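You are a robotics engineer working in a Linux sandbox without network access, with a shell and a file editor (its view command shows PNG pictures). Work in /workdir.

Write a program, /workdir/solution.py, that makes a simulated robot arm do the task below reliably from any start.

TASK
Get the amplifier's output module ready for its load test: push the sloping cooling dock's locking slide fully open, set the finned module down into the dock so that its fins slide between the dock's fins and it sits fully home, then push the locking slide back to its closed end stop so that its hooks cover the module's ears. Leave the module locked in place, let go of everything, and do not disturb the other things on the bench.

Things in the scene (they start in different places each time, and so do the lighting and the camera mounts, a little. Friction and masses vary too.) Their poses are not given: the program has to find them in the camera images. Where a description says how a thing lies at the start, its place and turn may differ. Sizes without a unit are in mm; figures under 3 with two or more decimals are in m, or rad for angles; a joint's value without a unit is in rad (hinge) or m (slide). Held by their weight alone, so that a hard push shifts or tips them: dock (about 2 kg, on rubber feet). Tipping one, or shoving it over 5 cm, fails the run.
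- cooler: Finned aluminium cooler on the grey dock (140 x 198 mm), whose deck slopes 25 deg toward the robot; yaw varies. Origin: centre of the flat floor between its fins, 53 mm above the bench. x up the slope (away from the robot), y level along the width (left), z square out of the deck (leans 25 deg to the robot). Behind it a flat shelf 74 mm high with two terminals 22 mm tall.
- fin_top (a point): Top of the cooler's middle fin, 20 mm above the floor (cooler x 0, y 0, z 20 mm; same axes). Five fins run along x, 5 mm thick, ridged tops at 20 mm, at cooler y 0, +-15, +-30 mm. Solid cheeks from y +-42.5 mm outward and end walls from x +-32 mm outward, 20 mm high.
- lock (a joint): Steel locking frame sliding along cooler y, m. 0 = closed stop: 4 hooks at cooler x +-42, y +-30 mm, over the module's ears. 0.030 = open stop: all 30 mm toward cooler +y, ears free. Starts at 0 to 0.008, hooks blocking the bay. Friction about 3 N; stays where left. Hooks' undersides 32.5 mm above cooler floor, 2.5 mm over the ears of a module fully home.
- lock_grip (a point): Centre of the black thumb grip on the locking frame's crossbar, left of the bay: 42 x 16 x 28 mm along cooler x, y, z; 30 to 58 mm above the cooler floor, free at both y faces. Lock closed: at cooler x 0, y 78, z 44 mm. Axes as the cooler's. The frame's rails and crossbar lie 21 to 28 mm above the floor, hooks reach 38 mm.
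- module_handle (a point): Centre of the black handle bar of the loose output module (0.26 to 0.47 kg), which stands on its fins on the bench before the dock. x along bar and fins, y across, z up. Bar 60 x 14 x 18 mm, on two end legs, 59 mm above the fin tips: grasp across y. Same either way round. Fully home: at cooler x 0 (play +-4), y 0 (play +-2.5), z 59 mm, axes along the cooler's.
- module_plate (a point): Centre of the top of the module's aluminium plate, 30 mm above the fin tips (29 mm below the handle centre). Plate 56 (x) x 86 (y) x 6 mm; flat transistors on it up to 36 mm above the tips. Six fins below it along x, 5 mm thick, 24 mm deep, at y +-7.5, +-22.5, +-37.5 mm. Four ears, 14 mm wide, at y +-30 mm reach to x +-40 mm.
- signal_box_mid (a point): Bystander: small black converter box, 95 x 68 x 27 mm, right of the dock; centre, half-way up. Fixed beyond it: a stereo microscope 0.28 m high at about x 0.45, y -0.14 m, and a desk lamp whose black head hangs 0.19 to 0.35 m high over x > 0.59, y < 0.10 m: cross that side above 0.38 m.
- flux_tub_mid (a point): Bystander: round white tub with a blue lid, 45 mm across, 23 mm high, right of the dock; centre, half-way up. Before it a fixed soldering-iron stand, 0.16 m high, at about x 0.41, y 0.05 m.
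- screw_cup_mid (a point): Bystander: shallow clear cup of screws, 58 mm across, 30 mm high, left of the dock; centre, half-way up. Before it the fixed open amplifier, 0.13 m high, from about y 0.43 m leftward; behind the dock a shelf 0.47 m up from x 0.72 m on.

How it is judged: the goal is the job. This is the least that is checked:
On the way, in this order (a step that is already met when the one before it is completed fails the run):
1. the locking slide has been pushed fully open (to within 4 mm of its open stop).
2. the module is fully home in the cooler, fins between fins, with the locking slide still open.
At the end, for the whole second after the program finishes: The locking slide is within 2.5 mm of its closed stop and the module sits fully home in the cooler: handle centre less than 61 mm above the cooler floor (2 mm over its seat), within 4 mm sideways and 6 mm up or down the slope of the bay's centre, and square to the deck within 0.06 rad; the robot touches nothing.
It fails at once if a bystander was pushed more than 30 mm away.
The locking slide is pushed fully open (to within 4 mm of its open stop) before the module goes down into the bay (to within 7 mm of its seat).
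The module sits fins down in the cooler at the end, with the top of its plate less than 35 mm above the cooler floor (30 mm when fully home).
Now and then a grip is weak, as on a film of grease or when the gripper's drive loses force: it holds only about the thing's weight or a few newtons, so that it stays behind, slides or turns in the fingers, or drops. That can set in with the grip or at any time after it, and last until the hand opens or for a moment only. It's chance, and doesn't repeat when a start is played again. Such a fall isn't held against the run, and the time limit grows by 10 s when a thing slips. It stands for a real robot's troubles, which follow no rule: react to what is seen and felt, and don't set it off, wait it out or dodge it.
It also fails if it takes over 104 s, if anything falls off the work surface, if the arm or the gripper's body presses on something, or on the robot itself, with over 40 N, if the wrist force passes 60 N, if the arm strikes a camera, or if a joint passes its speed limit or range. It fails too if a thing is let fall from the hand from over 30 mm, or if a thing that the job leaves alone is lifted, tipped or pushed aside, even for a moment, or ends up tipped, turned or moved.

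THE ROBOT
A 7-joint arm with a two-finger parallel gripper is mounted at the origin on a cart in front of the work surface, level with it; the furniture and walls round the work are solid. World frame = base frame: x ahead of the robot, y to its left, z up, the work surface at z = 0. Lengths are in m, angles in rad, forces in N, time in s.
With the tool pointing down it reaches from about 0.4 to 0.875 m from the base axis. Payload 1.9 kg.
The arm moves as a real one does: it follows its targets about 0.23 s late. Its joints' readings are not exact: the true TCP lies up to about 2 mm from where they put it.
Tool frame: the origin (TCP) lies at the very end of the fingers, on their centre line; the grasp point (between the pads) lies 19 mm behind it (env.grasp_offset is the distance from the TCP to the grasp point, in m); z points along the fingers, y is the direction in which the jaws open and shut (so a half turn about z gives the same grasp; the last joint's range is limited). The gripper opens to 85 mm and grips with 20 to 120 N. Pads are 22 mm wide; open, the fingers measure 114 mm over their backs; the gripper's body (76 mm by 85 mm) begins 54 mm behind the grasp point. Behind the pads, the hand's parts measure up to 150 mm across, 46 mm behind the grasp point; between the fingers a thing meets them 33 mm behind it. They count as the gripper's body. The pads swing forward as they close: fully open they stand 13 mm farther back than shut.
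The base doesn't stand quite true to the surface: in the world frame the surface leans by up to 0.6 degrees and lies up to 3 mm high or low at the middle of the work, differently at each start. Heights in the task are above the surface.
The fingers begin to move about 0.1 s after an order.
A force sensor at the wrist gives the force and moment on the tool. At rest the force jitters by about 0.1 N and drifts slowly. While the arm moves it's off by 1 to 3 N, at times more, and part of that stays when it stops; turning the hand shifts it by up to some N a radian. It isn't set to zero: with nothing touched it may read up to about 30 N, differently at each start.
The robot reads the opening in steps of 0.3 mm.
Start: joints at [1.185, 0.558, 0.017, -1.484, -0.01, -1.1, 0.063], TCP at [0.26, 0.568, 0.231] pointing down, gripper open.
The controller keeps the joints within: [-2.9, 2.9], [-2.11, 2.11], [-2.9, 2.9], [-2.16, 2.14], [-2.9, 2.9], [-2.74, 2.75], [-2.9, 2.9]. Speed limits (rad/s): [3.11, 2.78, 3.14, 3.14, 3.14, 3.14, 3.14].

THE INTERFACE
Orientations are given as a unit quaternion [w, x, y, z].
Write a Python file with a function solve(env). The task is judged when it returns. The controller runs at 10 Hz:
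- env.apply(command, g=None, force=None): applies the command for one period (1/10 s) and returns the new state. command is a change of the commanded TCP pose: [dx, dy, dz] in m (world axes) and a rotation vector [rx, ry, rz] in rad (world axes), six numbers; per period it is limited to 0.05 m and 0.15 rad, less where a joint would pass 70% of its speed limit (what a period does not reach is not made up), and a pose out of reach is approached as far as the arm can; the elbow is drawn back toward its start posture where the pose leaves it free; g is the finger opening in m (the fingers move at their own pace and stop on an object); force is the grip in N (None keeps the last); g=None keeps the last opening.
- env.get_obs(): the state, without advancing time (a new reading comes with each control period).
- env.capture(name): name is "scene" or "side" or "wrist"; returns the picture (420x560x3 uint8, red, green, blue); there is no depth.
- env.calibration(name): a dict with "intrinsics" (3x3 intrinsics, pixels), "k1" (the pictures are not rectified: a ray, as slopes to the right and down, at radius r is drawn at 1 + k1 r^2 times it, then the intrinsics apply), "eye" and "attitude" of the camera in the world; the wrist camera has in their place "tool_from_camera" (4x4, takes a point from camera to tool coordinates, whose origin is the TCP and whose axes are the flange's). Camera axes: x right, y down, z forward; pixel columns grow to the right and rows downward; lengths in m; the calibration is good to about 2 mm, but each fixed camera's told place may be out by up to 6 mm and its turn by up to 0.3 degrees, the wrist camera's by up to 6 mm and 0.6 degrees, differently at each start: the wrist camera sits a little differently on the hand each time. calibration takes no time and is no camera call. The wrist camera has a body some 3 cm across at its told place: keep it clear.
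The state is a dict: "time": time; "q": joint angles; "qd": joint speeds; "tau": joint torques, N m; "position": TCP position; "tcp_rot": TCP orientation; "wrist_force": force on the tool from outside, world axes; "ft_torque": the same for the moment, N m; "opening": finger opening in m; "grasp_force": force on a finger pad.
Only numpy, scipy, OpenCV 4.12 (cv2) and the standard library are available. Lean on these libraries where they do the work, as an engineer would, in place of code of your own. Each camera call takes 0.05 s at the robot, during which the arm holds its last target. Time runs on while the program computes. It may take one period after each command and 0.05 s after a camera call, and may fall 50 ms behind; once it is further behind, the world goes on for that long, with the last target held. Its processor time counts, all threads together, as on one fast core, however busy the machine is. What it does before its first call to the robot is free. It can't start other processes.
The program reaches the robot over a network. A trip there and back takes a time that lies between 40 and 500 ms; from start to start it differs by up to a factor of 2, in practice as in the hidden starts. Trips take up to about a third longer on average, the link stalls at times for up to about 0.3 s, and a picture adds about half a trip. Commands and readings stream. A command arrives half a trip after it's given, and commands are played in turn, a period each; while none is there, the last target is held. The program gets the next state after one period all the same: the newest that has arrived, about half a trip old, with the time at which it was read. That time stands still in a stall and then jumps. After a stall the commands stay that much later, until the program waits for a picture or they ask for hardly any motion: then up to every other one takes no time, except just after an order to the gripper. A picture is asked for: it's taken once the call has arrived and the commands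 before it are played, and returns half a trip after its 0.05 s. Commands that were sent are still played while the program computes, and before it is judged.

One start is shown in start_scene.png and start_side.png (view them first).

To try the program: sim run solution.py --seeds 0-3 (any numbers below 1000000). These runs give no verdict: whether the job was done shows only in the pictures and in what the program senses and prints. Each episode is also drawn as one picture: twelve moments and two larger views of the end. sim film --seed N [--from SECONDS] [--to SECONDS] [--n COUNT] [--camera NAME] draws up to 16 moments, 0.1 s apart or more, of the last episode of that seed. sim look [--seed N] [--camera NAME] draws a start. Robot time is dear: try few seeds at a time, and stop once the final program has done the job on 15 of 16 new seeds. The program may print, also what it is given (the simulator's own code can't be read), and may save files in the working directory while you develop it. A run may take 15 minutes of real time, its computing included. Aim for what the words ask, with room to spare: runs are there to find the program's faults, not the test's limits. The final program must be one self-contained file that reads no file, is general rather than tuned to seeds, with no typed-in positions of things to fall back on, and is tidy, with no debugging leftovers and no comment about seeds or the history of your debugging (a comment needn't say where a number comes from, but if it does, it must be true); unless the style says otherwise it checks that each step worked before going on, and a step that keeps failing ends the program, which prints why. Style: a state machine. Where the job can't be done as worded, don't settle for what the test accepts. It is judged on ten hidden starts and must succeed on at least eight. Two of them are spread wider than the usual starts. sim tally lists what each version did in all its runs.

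View /workdir/start_scene.png

View /workdir/start_side.png

```bash
cd /workdir; ls -la; sim --help; sim run --help; sim look --help; sim film --help; nproc; python3 -c "import matplotlib; print(matplotlib.__version__)"; python3 --version
```

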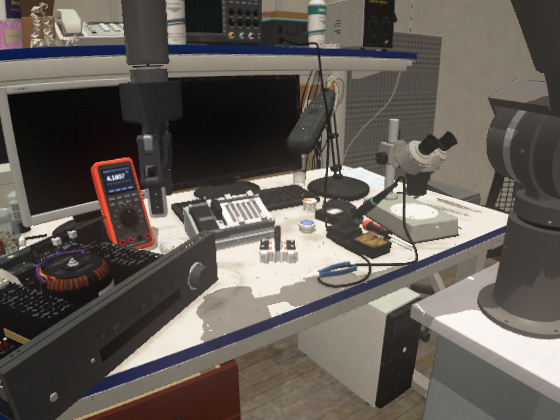

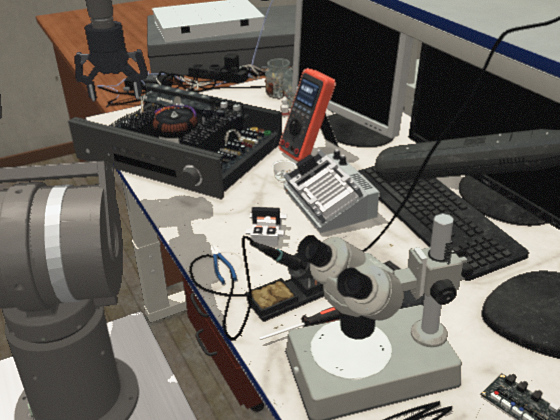

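```text
total 760
drwxr-xr-x  3 agent agent   4096 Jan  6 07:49 .
drwxr-xr-x 23 root  root    4096 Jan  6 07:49 ..
drwxr-xr-x  2 agent agent   4096 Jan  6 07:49 pics
-rw-r--r--  1 agent agent 339096 Jan  1  1970 start_scene.png
-rw-r--r--  1 agent agent 423787 Jan  1  1970 start_side.png
usage: sim [-h] {run,look,film,tally} ...

positional arguments:
  {run,look,film,tally}

options:
  -h, --help            show this help message and exit
usage: sim run [-h] [--seeds SEEDS] [--film] program

positional arguments:
  program

options:
  -h, --help     show this help message and exit
  --seeds SEEDS
  --film
usage: sim look [-h] [--seed SEED] [--camera CAMERA]

options:
  -h, --help       show this help message and exit
  --seed SEED
  --camera CAMERA
usage: sim film [-h] [--seed SEED] [--from START] [--to STOP] [--n N]
                [--camera CAMERA]

options:
  -h, --help       show this help message and exit
  --seed SEED
  --from START
  --to STOP
  --n N
  --camera CAMERA
4
Python 3.13.15
Traceback (most recent call last):
  File "<string>", line 1, in <module>
    import matplotlib; print(matplotlib.__version__)
    ^^^^^^^^^^^^^^^^^
ModuleNotFoundError: No module named 'matplotlib'
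```

```bash
cd /workdir; sim look --seed 0; sim look --seed 1 --camera wrist; sim look --seed 2 --camera side; ls pics; sim tally
```

```bash
cd /workdir; cat > p0.py <<'E'
import numpy as np, pickle
def solve(env):
    np.set_printoptions(precision=4,suppress=True)
    print(env.get_obs(), env.grasp_offset, [a for a in dir(env) if a[0]!='_'])
    for n in ('scene','side','wrist'): print(n, env.calibration(n))
E
sim run p0.py --seeds 0
```

```text
picture: /workdir/pics/look_1.png
picture: /workdir/pics/look_2.png
picture: /workdir/pics/look_3.png
look_1.png
look_2.png
look_3.png
no runs yet
```

```text
seed 0: ran (1.3 s)
  peaks (forces smoothed over 0.04 s; joint_speed as a share of its limit): {'wrist_N': 0.02, 'joint_speed': 0.0}
  printed:
    {'time': 0.0, 'q': array([ 1.1852,  0.5589,  0.0174, -1.4848, -0.0102, -1.0996,  0.0626]), 'qd': array([-0.0007, -0.0003, -0.0007,  0.0007, -0.0002,  0.0001,  0.0003]), 'tau': array([ -0.1387, -50.8451,  -2.4346,  19.6983,  -0.7277,  -0.0151,
             0.0603]), 'position': array([0.2597, 0.5681, 0.2304]), 'tcp_rot': array([ 0.0004,  0.8414,  0.5405, -0.0007]), 'wrist_force': array([ 2.8393,  5.3162, -8.8956]), 'ft_torque': array([ 0.126 , -0.164 , -0.0589]), 'grasp_force': 0.0, 'opening': 0.085525} 0.0187 ['MotionError', 'apply', 'calibration', 'capture', 'get_obs', 'grasp_offset']
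    scene {'intrinsics': array([[418.2022,   0.    , 281.6788],
           [  0.    , 418.2022, 216.0474],
           [  0.    ,   0.    ,   1.    ]]), 'k1': -0.12548822214952302, 'eye': array([-0.2582,  0.7282,  0.3995]), 'attitude': array([ 0.2683, -0.3554,  0.735 , -0.5114])}
    side {'intrinsics': array([[642.4671,   0.    , 289.907 ],
           [  0.    , 642.4671, 199.228 ],
           [  0.    ,   0.    ,   1.    ]]), 'k1': 0.036294935924636146, 'eye': array([-0.0342, -0.7666,  0.8096]), 'attitude': array([-0.4637,  0.8521, -0.2186,  0.1054])}
    wrist {'intrinsics': array([[330.3728,   0.    , 281.0083],
           [  0.    , 330.3728, 201.632 ],
           [  0.    ,   0.    ,   1.    ]]), 'k1': 0.01742352942303254, 'tool_from_camera': array([[-0.0004, -0.959 , -0.2835,  0.0727],
           [ 1.    , -0.0004, -0.0002, -0.0106],
           [ 0.0001, -0.2835,  0.959 , -0.1437],
           [ 0.    ,  0.    ,  0.    ,  1.    ]])}
1 run
```

View /workdir/pics/look_1.png

View /workdir/pics/look_2.png

View /workdir/pics/look_3.png

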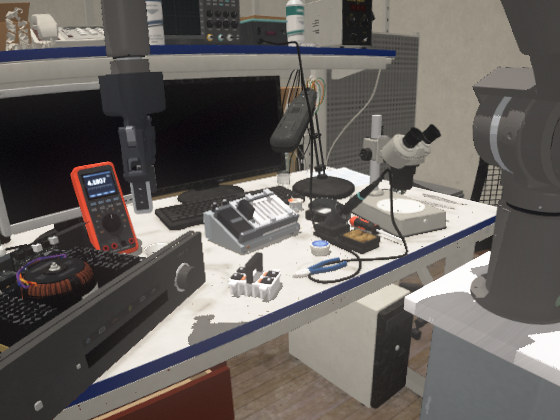

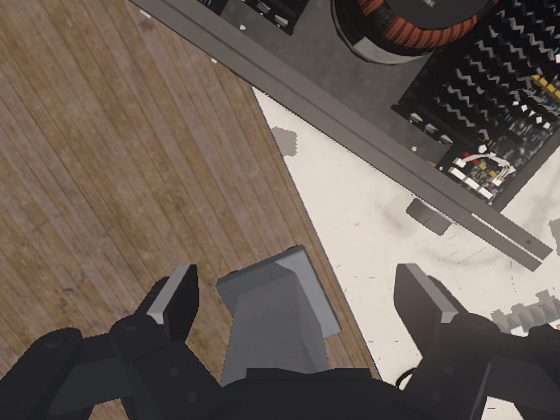

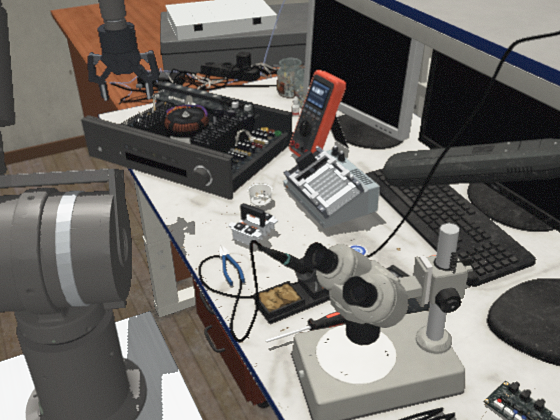

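```bash
cd /workdir; cat > t.py <<'E'
import numpy as np
from scipy.spatial.transform import Rotation as R
def bp(u,v,z,f=418.2,c=(281.7,216),k=-.1255,eye=(-0.2582,0.7282,0.3995),q=(0.2683,-0.3554,0.735,-0.5114)):
    d=np.array([u-c[0],v-c[1]])/f; p=d.copy()
    for i in range(9): p=d/(1+k*p@p)
    r=R.from_quat(q,scalar_first=True).apply([*p,1]); return np.round(eye+r*(z-eye[2])/r[2],3)
print('dock',bp(262,212,.07),'mod',bp(255,280,.03),'amp corner',bp(200,232,.13),bp(200,290,0),'multimeter',bp(95,163,.2),bp(110,252,0),'lamp',bp(280,148,.19), 'iron',bp(360,250,0))
print(bp(245,210,.07),bp(278,247,.03))
E
python3 t.py
```

```text
dock [0.548 0.191 0.07 ] mod [0.331 0.359 0.03 ] amp corner [0.385 0.434 0.13 ] [0.413 0.435 0.   ] multimeter [0.829 0.5   0.2  ] [0.723 0.524 0.   ] lamp [0.678 0.033 0.19 ] iron [0.341 0.063 0.   ]
[0.589 0.214 0.07 ] [0.425 0.235 0.03 ]
```

```bash
cd /workdir; mkdir -p d; cat > p1.py <<'E'
import numpy as np, pickle, cv2, time
from scipy.spatial.transform import Rotation as R
def rot(o): return R.from_quat(o['tcp_rot'],scalar_first=True)
def T(yaw,tilt): return R.from_euler('z',yaw,degrees=True)*R.from_euler('y',-tilt,degrees=True)*R.from_euler('x',180,degrees=True)
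def solve(env):
    np.set_printoptions(precision=4,suppress=True)
    o=env.get_obs(); S=dict(p=o['position'].copy(),r=rot(o)); rec=[]; log=[]
    def go(p,r,v=.25,w=.8):
        p=np.array(p);dp=p-S['p'];dr=(r*S['r'].inv()).as_rotvec()
        n=int(np.ceil(15*max(np.linalg.norm(dp)/v,np.linalg.norm(dr)/w,.2)))
        s=np.linspace(0,1,n+1);s=np.diff(s*s*(3-2*s))
        for a in s: log.append(env.apply(np.r_[dp*a,dr*a]))
        for i in range(10): log.append(env.apply(np.zeros(6)))
        S['p'],S['r']=p,r
        o=log[-1];print(round(o['time'],2),(o['position']-p)*1e3,(rot(o)*r.inv()).as_rotvec(),o['q'],o['wrist_force'])
    def cap(n='wrist'):
        t=env.get_obs()['time'];im=env.capture(n);o=env.get_obs();rec.append((n,im,o,env.calibration(n)));print('cap',t,o['time'])
    cap('scene');cap('side')
    go([.27,.5,.27],T(50,0))
    go([.44,.26,.25],T(0,15));cap();cap('scene');cap('side')
    go([.47,.21,.19],T(0,25));cap()
    go([.50,.21,.16],T(0,35));cap()
    go([.36,.30,.17],T(0,10));cap()
    tag=int(abs(env.calibration('scene')['eye'][0])*1e5)
    print(tag);pickle.dump((rec,log),open(f'd/a{tag}.pk','wb'))
    for i,r in enumerate(rec): cv2.imwrite(f'd/a{tag}_{i}.png',r[1][...,::-1])
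E
sim run p1.py --seeds 0-2; ls d
```

```text
seed 0: ran (13.52 s, 0.08 s of it while the program computed)
  peaks (forces smoothed over 0.04 s; joint_speed as a share of its limit): {'wrist_N': 1.02, 'joint_speed': 0.28}
  printed:
    cap 0.0 0.2333
    cap 0.2333 0.5417
    2.15 [ 1.1661 -0.7094  1.0431] [ 0.0013 -0.0013 -0.0043] [ 1.1804  0.4399 -0.0683 -1.5797  0.0316 -1.1213  0.2365] [ 4.3793  5.1165 -9.4812]
    4.95 [ 0.3209 -0.4084 -0.676 ] [-0.0035 -0.     -0.0011] [ 1.0174  0.3407 -0.3894 -1.9092 -0.0543 -0.7105  0.6996] [ 7.5647  0.9988 -7.6384]
    cap 4.95 5.2833
    cap 5.2833 5.6083
    cap 5.6083 5.9167
    7.51 [0.3065 0.3559 1.1766] [-0.0017 -0.0022  0.0028] [ 1.0573  0.4399 -0.5185 -2.1119 -0.1334 -0.2811  0.7384] [ 7.3934  1.0346 -6.4702]
    cap 7.5083 7.8417
    9.24 [0.1646 0.1932 1.0855] [ 0.0005 -0.0017 -0.0003] [ 1.1748  0.6368 -0.6689 -2.1489  0.1525  0.0247  0.5516] [ 6.6791  0.8524 -5.3561]
    cap 9.2417 9.6083
    11.72 [-0.7213  1.2231  0.6151] [ 0.0036  0.0002 -0.004 ] [ 1.2664  0.4906 -0.5392 -1.9784  0.2118 -0.6175  0.6347] [ 7.4501  0.7897 -8.0091]
    cap 11.7167 12.05
    25818
seed 1: ran (13.52 s, 0.07 s of it while the program computed)
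  peaks (forces smoothed over 0.04 s; joint_speed as a share of its limit): {'wrist_N': 1.01, 'joint_speed': 0.28}
  printed:
    cap 0.0 0.225
    cap 0.225 0.5583
    2.16 [ 1.0587 -0.6438  1.0339] [ 0.0013 -0.0013 -0.004 ] [ 1.1807  0.44   -0.0685 -1.5797  0.0317 -1.1214  0.2364] [-0.189  -5.5246 -2.6152]
    4.95 [ 0.364  -0.4617 -0.5593] [-0.0033 -0.0002 -0.0012] [ 1.018   0.3407 -0.3903 -1.909  -0.0538 -0.7105  0.6992] [-4.3393 -5.5679 -2.7936]
    cap 4.95 5.3
    cap 5.3 5.625
    cap 5.625 5.95
    7.55 [0.3069 0.3461 1.1676] [-0.0016 -0.0021  0.0027] [ 1.0573  0.4399 -0.5185 -2.1118 -0.1333 -0.2811  0.7383] [-5.0075 -5.4614 -3.294 ]
    cap 7.55 7.8833
    9.28 [0.1947 0.2135 1.1087] [ 0.0005 -0.0017 -0.0003] [ 1.1748  0.6368 -0.6689 -2.1489  0.1518  0.0247  0.5522] [-5.0191 -5.2342 -3.9505]
    cap 9.2833 9.625
    11.72 [-0.7838  1.2427  0.5769] [ 0.0037  0.0004 -0.0042] [ 1.2665  0.4907 -0.5392 -1.9784  0.2122 -0.6175  0.6346] [-4.2798 -5.5144 -2.9093]
    cap 11.725 12.0583
    23877
seed 2: ran (13.84 s, 0.06 s of it while the program computed)
  peaks (forces smoothed over 0.04 s; joint_speed as a share of its limit): {'wrist_N': 0.95, 'joint_speed': 0.28}
  printed:
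    cap 0.0 0.2667
    cap 0.2667 0.625
    2.23 [ 0.8449 -0.4741  1.0024] [ 0.0012 -0.0013 -0.0034] [ 1.1811  0.4401 -0.0684 -1.5796  0.0316 -1.1214  0.2363] [-0.6313 -2.1743 -7.6098]
    5.03 [ 0.3829 -0.5048 -0.4802] [-0.0032 -0.0003 -0.0013] [ 1.0184  0.3407 -0.3909 -1.9089 -0.0534 -0.7105  0.6989] [-1.5989 -2.8609 -7.6775]
    cap 5.025 5.4083
    cap 5.4083 5.7833
    cap 5.7833 6.1333
    7.73 [0.3877 0.3979 1.2583] [-0.0018 -0.0023  0.0032] [ 1.057   0.4397 -0.5181 -2.1119 -0.1345 -0.2812  0.7389] [-1.972  -2.8307 -7.7401]
    cap 7.7333 8.1167
    9.52 [0.2524 0.292  1.1838] [ 0.0007 -0.0018 -0.0003] [ 1.1747  0.6366 -0.6688 -2.1488  0.1513  0.0247  0.5527] [-2.131  -3.057  -7.6135]
    cap 9.5167 9.8917
    12.0 [-0.8309  1.2305  0.5513] [ 0.0036  0.0003 -0.004 ] [ 1.2669  0.4909 -0.5397 -1.9784  0.2126 -0.6175  0.6342] [-1.3792 -3.0476 -7.3415]
    cap 12.0 12.3833
    26363
seed 0 drawn, picture: /workdir/pics/film_4_0.png
seed 1 drawn, picture: /workdir/pics/film_4_1.png
seed 2 drawn, picture: /workdir/pics/film_4_2.png
3 run
a23877.pk
a23877_0.png
a23877_1.png
a23877_2.png
a23877_3.png
a23877_4.png
a23877_5.png
a23877_6.png
a23877_7.png
a25818.pk
a25818_0.png
a25818_1.png
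a25818_2.png
a25818_3.png
a25818_4.png
a25818_5.png
a25818_6.png
a25818_7.png
a26363.pk
a26363_0.png
a26363_1.png
a26363_2.png
a26363_3.png
a26363_4.png
a26363_5.png
a26363_6.png
a26363_7.png
```

```bash
cd /workdir; cat > mont.py <<'E'
import sys,cv2,numpy as np
out,cols,sc=sys.argv[1],int(sys.argv[2]),float(sys.argv[3])
ims=[cv2.resize(cv2.imread(f),None,fx=sc,fy=sc,interpolation=cv2.INTER_CUBIC) for f in sys.argv[4:]]
while len(ims)%cols: ims.append(ims[0]*0)
cv2.imwrite(out,np.vstack([np.hstack(ims[i:i+cols]) for i in range(0,len(ims),cols)]))
E
python3 mont.py m.png 3 1 d/a*_2.png d/a*_5.png d/a*_6.png d/a*_7.png
```

View /workdir/m.png

View /workdir/pics/film_4_0.png

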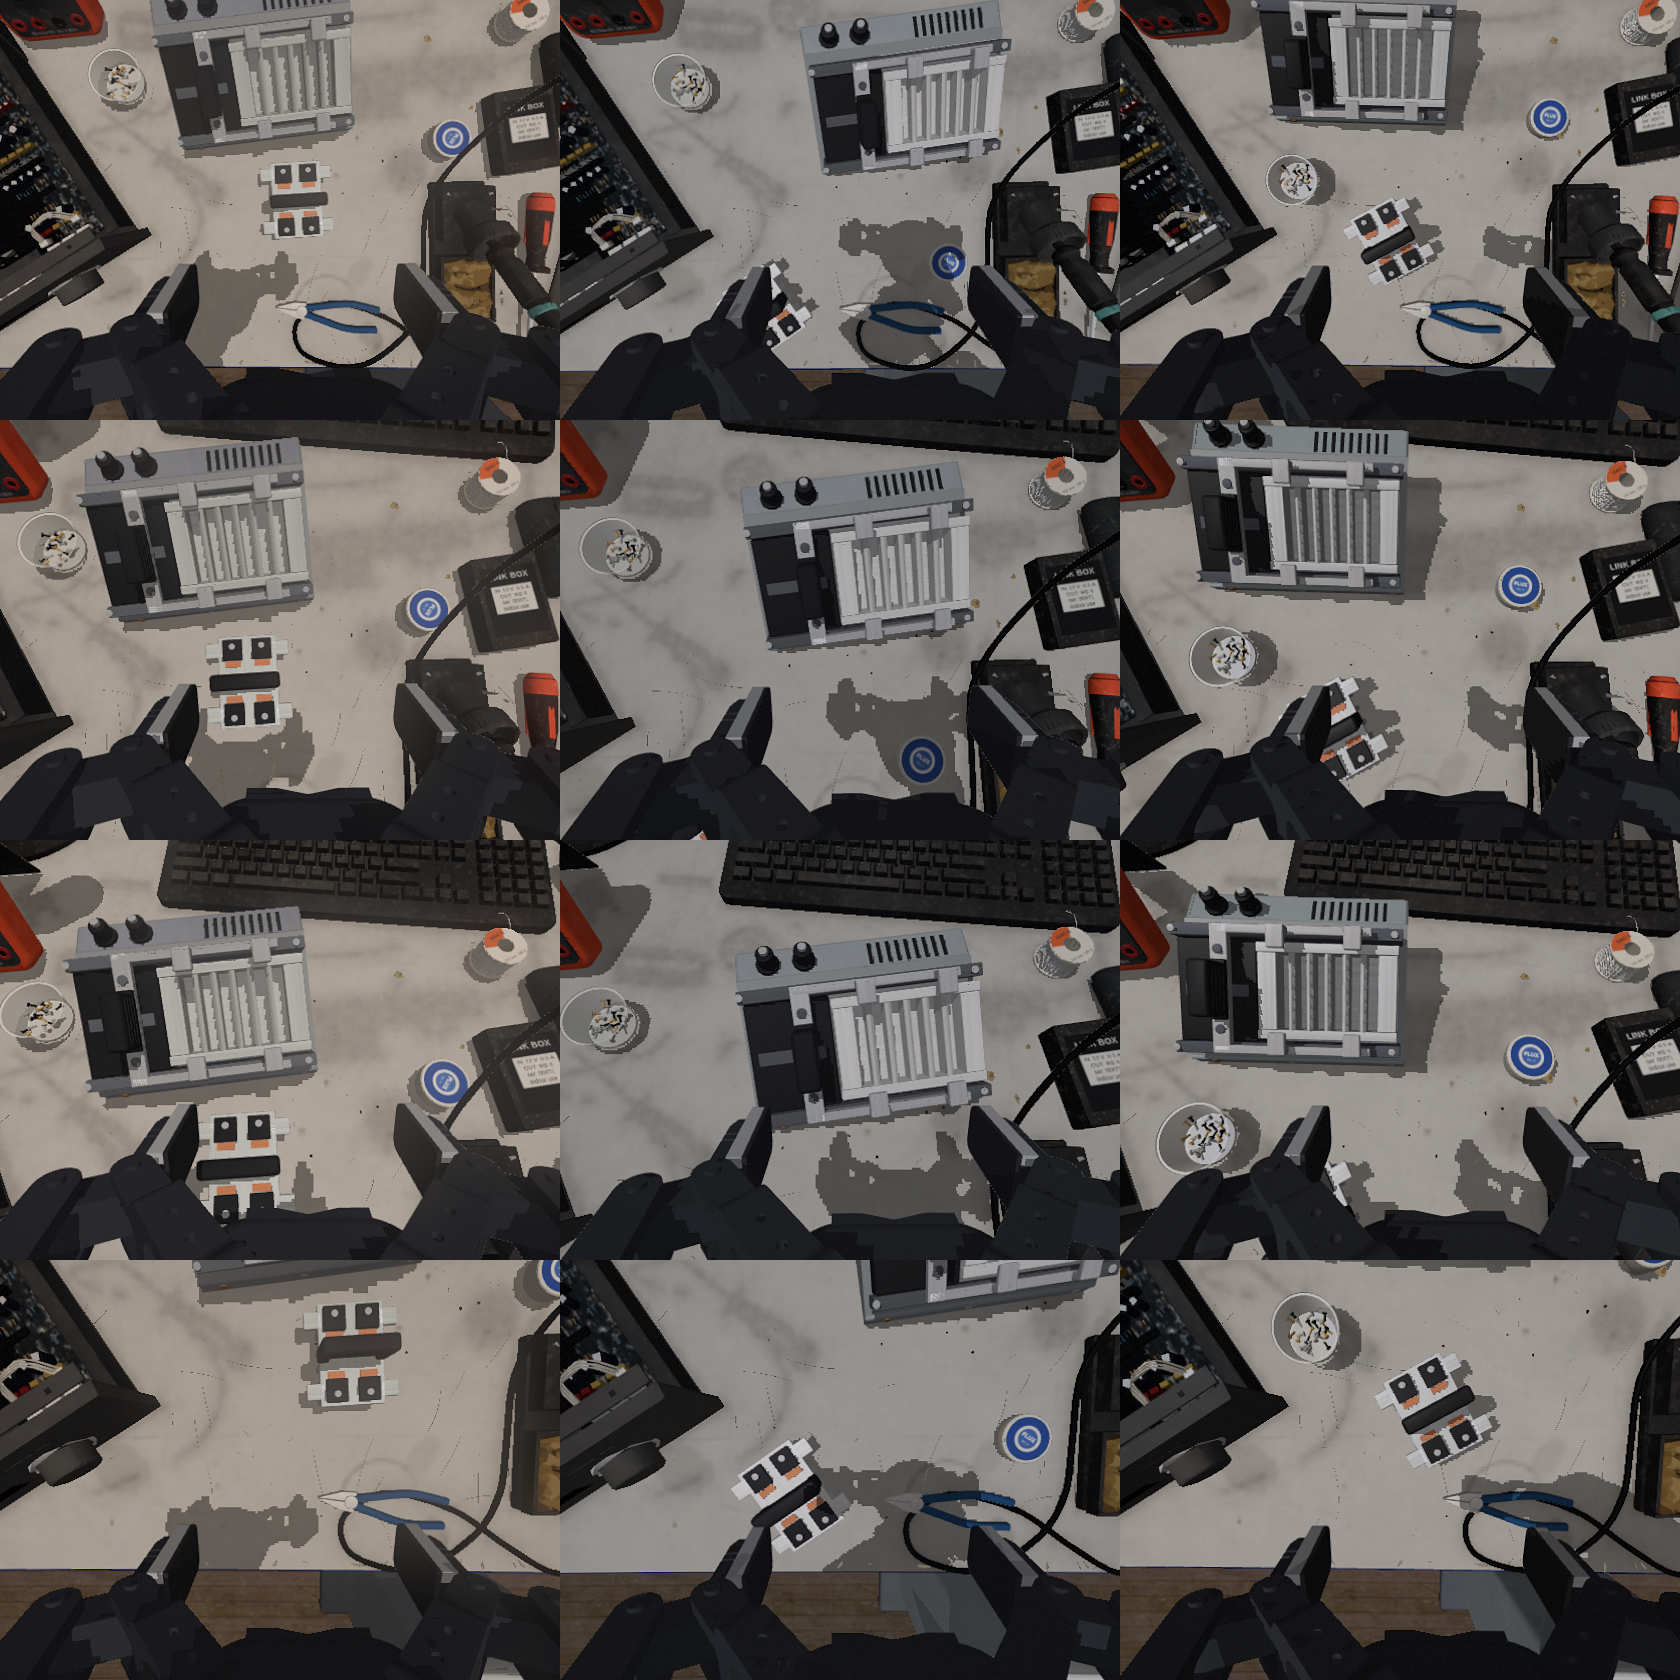

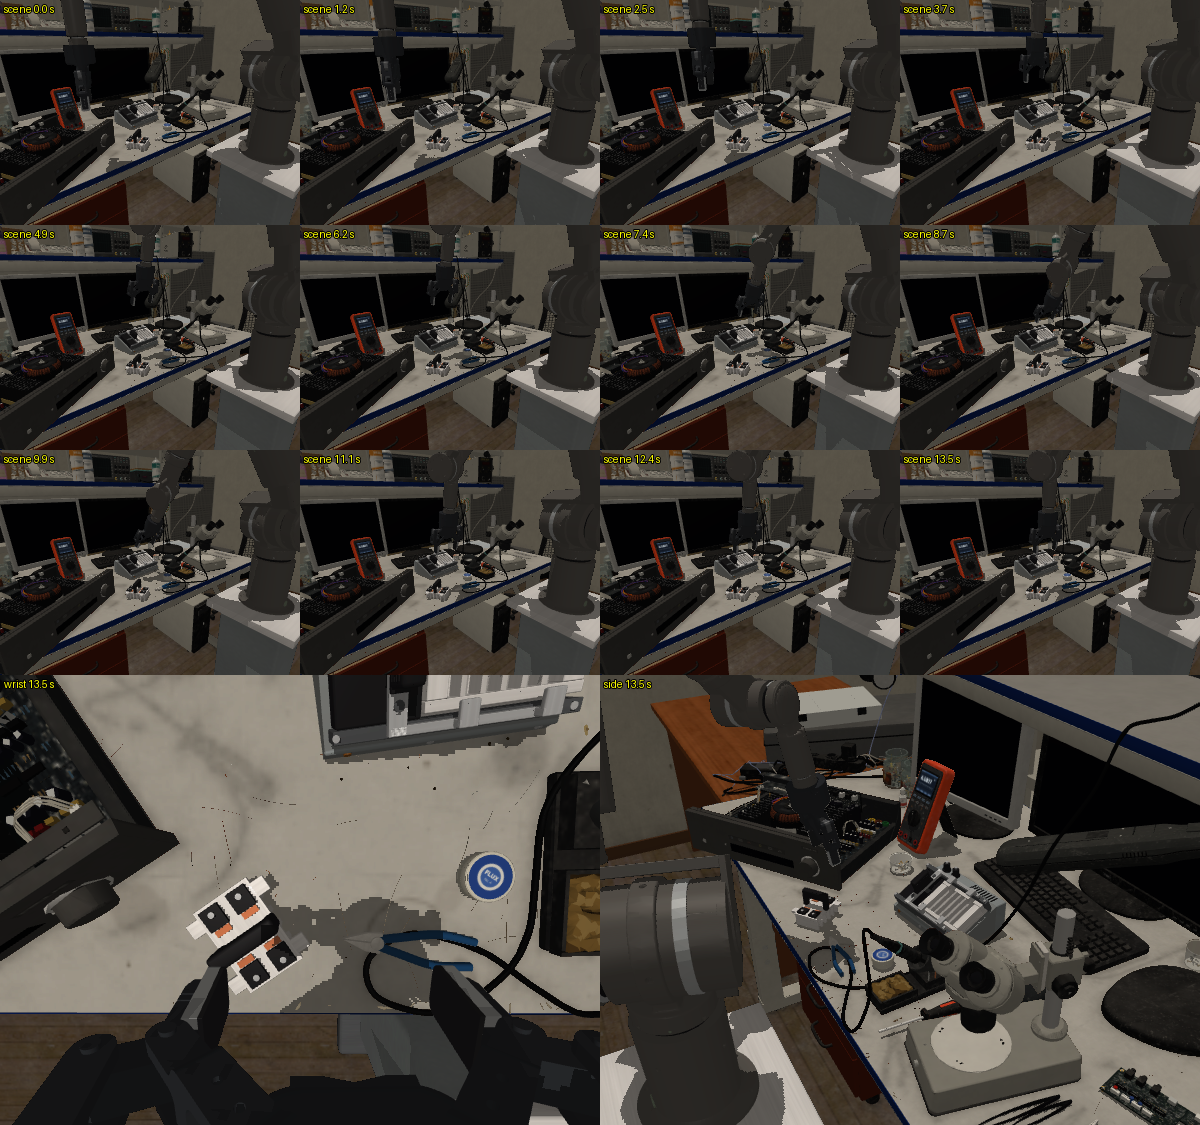

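```bash
cd /workdir; cat > kin.py <<'E'
import numpy as np,pickle,glob
from scipy.spatial.transform import Rotation as R
from scipy.optimize import least_squares
import itertools
rec,log=pickle.load(open('d/a25818.pk','rb'))
Q=np.array([o['q'] for o in log])[::4];P=np.array([o['position'] for o in log])[::4];RR=R.from_quat([o['tcp_rot'] for o in log][::4],scalar_first=True)
def fk(q,s,x):
    r=R.identity();p=np.zeros(3)
    for i in range(7):
        p=p+r.apply(x[3*i:3*i+3])
        r=r*R.from_rotvec(np.outer(q[:,i]*s[i],[0,0,1] if i%2==0 else [0,1,0]))
    return p+r.apply([0,0,x[21]]),r
for s in itertools.product([1,-1],repeat=6):
    s=(1,)+s
    p,r=fk(Q,s,np.zeros(22)); d=r.inv()*RR
    e=(d*d[0].inv()).magnitude().max()
    if e<.02:
        print(s,e,d[0].as_rotvec())
        idx=[5,11,17,21,9,15,16,18]
        def X(y): x=np.zeros(22);x[idx]=y;return x
        f=least_squares(lambda y:(fk(Q,s,X(y))[0]-P).ravel(),np.zeros(len(idx)));print(f.x.round(4),abs(f.fun).max())
E
python3 kin.py; python3 - <<'E'
import cv2,numpy as np
c=lambda f,x,y,w,h,s:cv2.resize(cv2.imread(f)[y:y+h,x:x+w],None,fx=s,fy=s,interpolation=cv2.INTER_CUBIC)
cv2.imwrite('m.png',np.vstack([np.hstack([c('d/a23877_6.png',50,50,280,220,3),c('d/a25818_6.png',160,80,280,220,3)]),np.hstack([c('d/a26363_6.png',35,35,280,220,3),c('d/a23877_7.png',280,30,140,110,6)])]))
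E
```

View /workdir/m.png

```text
(1, 1, 1, -1, 1, -1, 1) 5.582795075715808e-16 [1.30113204e-16 4.08732577e-18 3.14157718e+00]
[ 0.3558  0.509   0.4228  0.3176 -0.0347  0.0639 -0.0344 -0.0266] 0.011714129567336584
```

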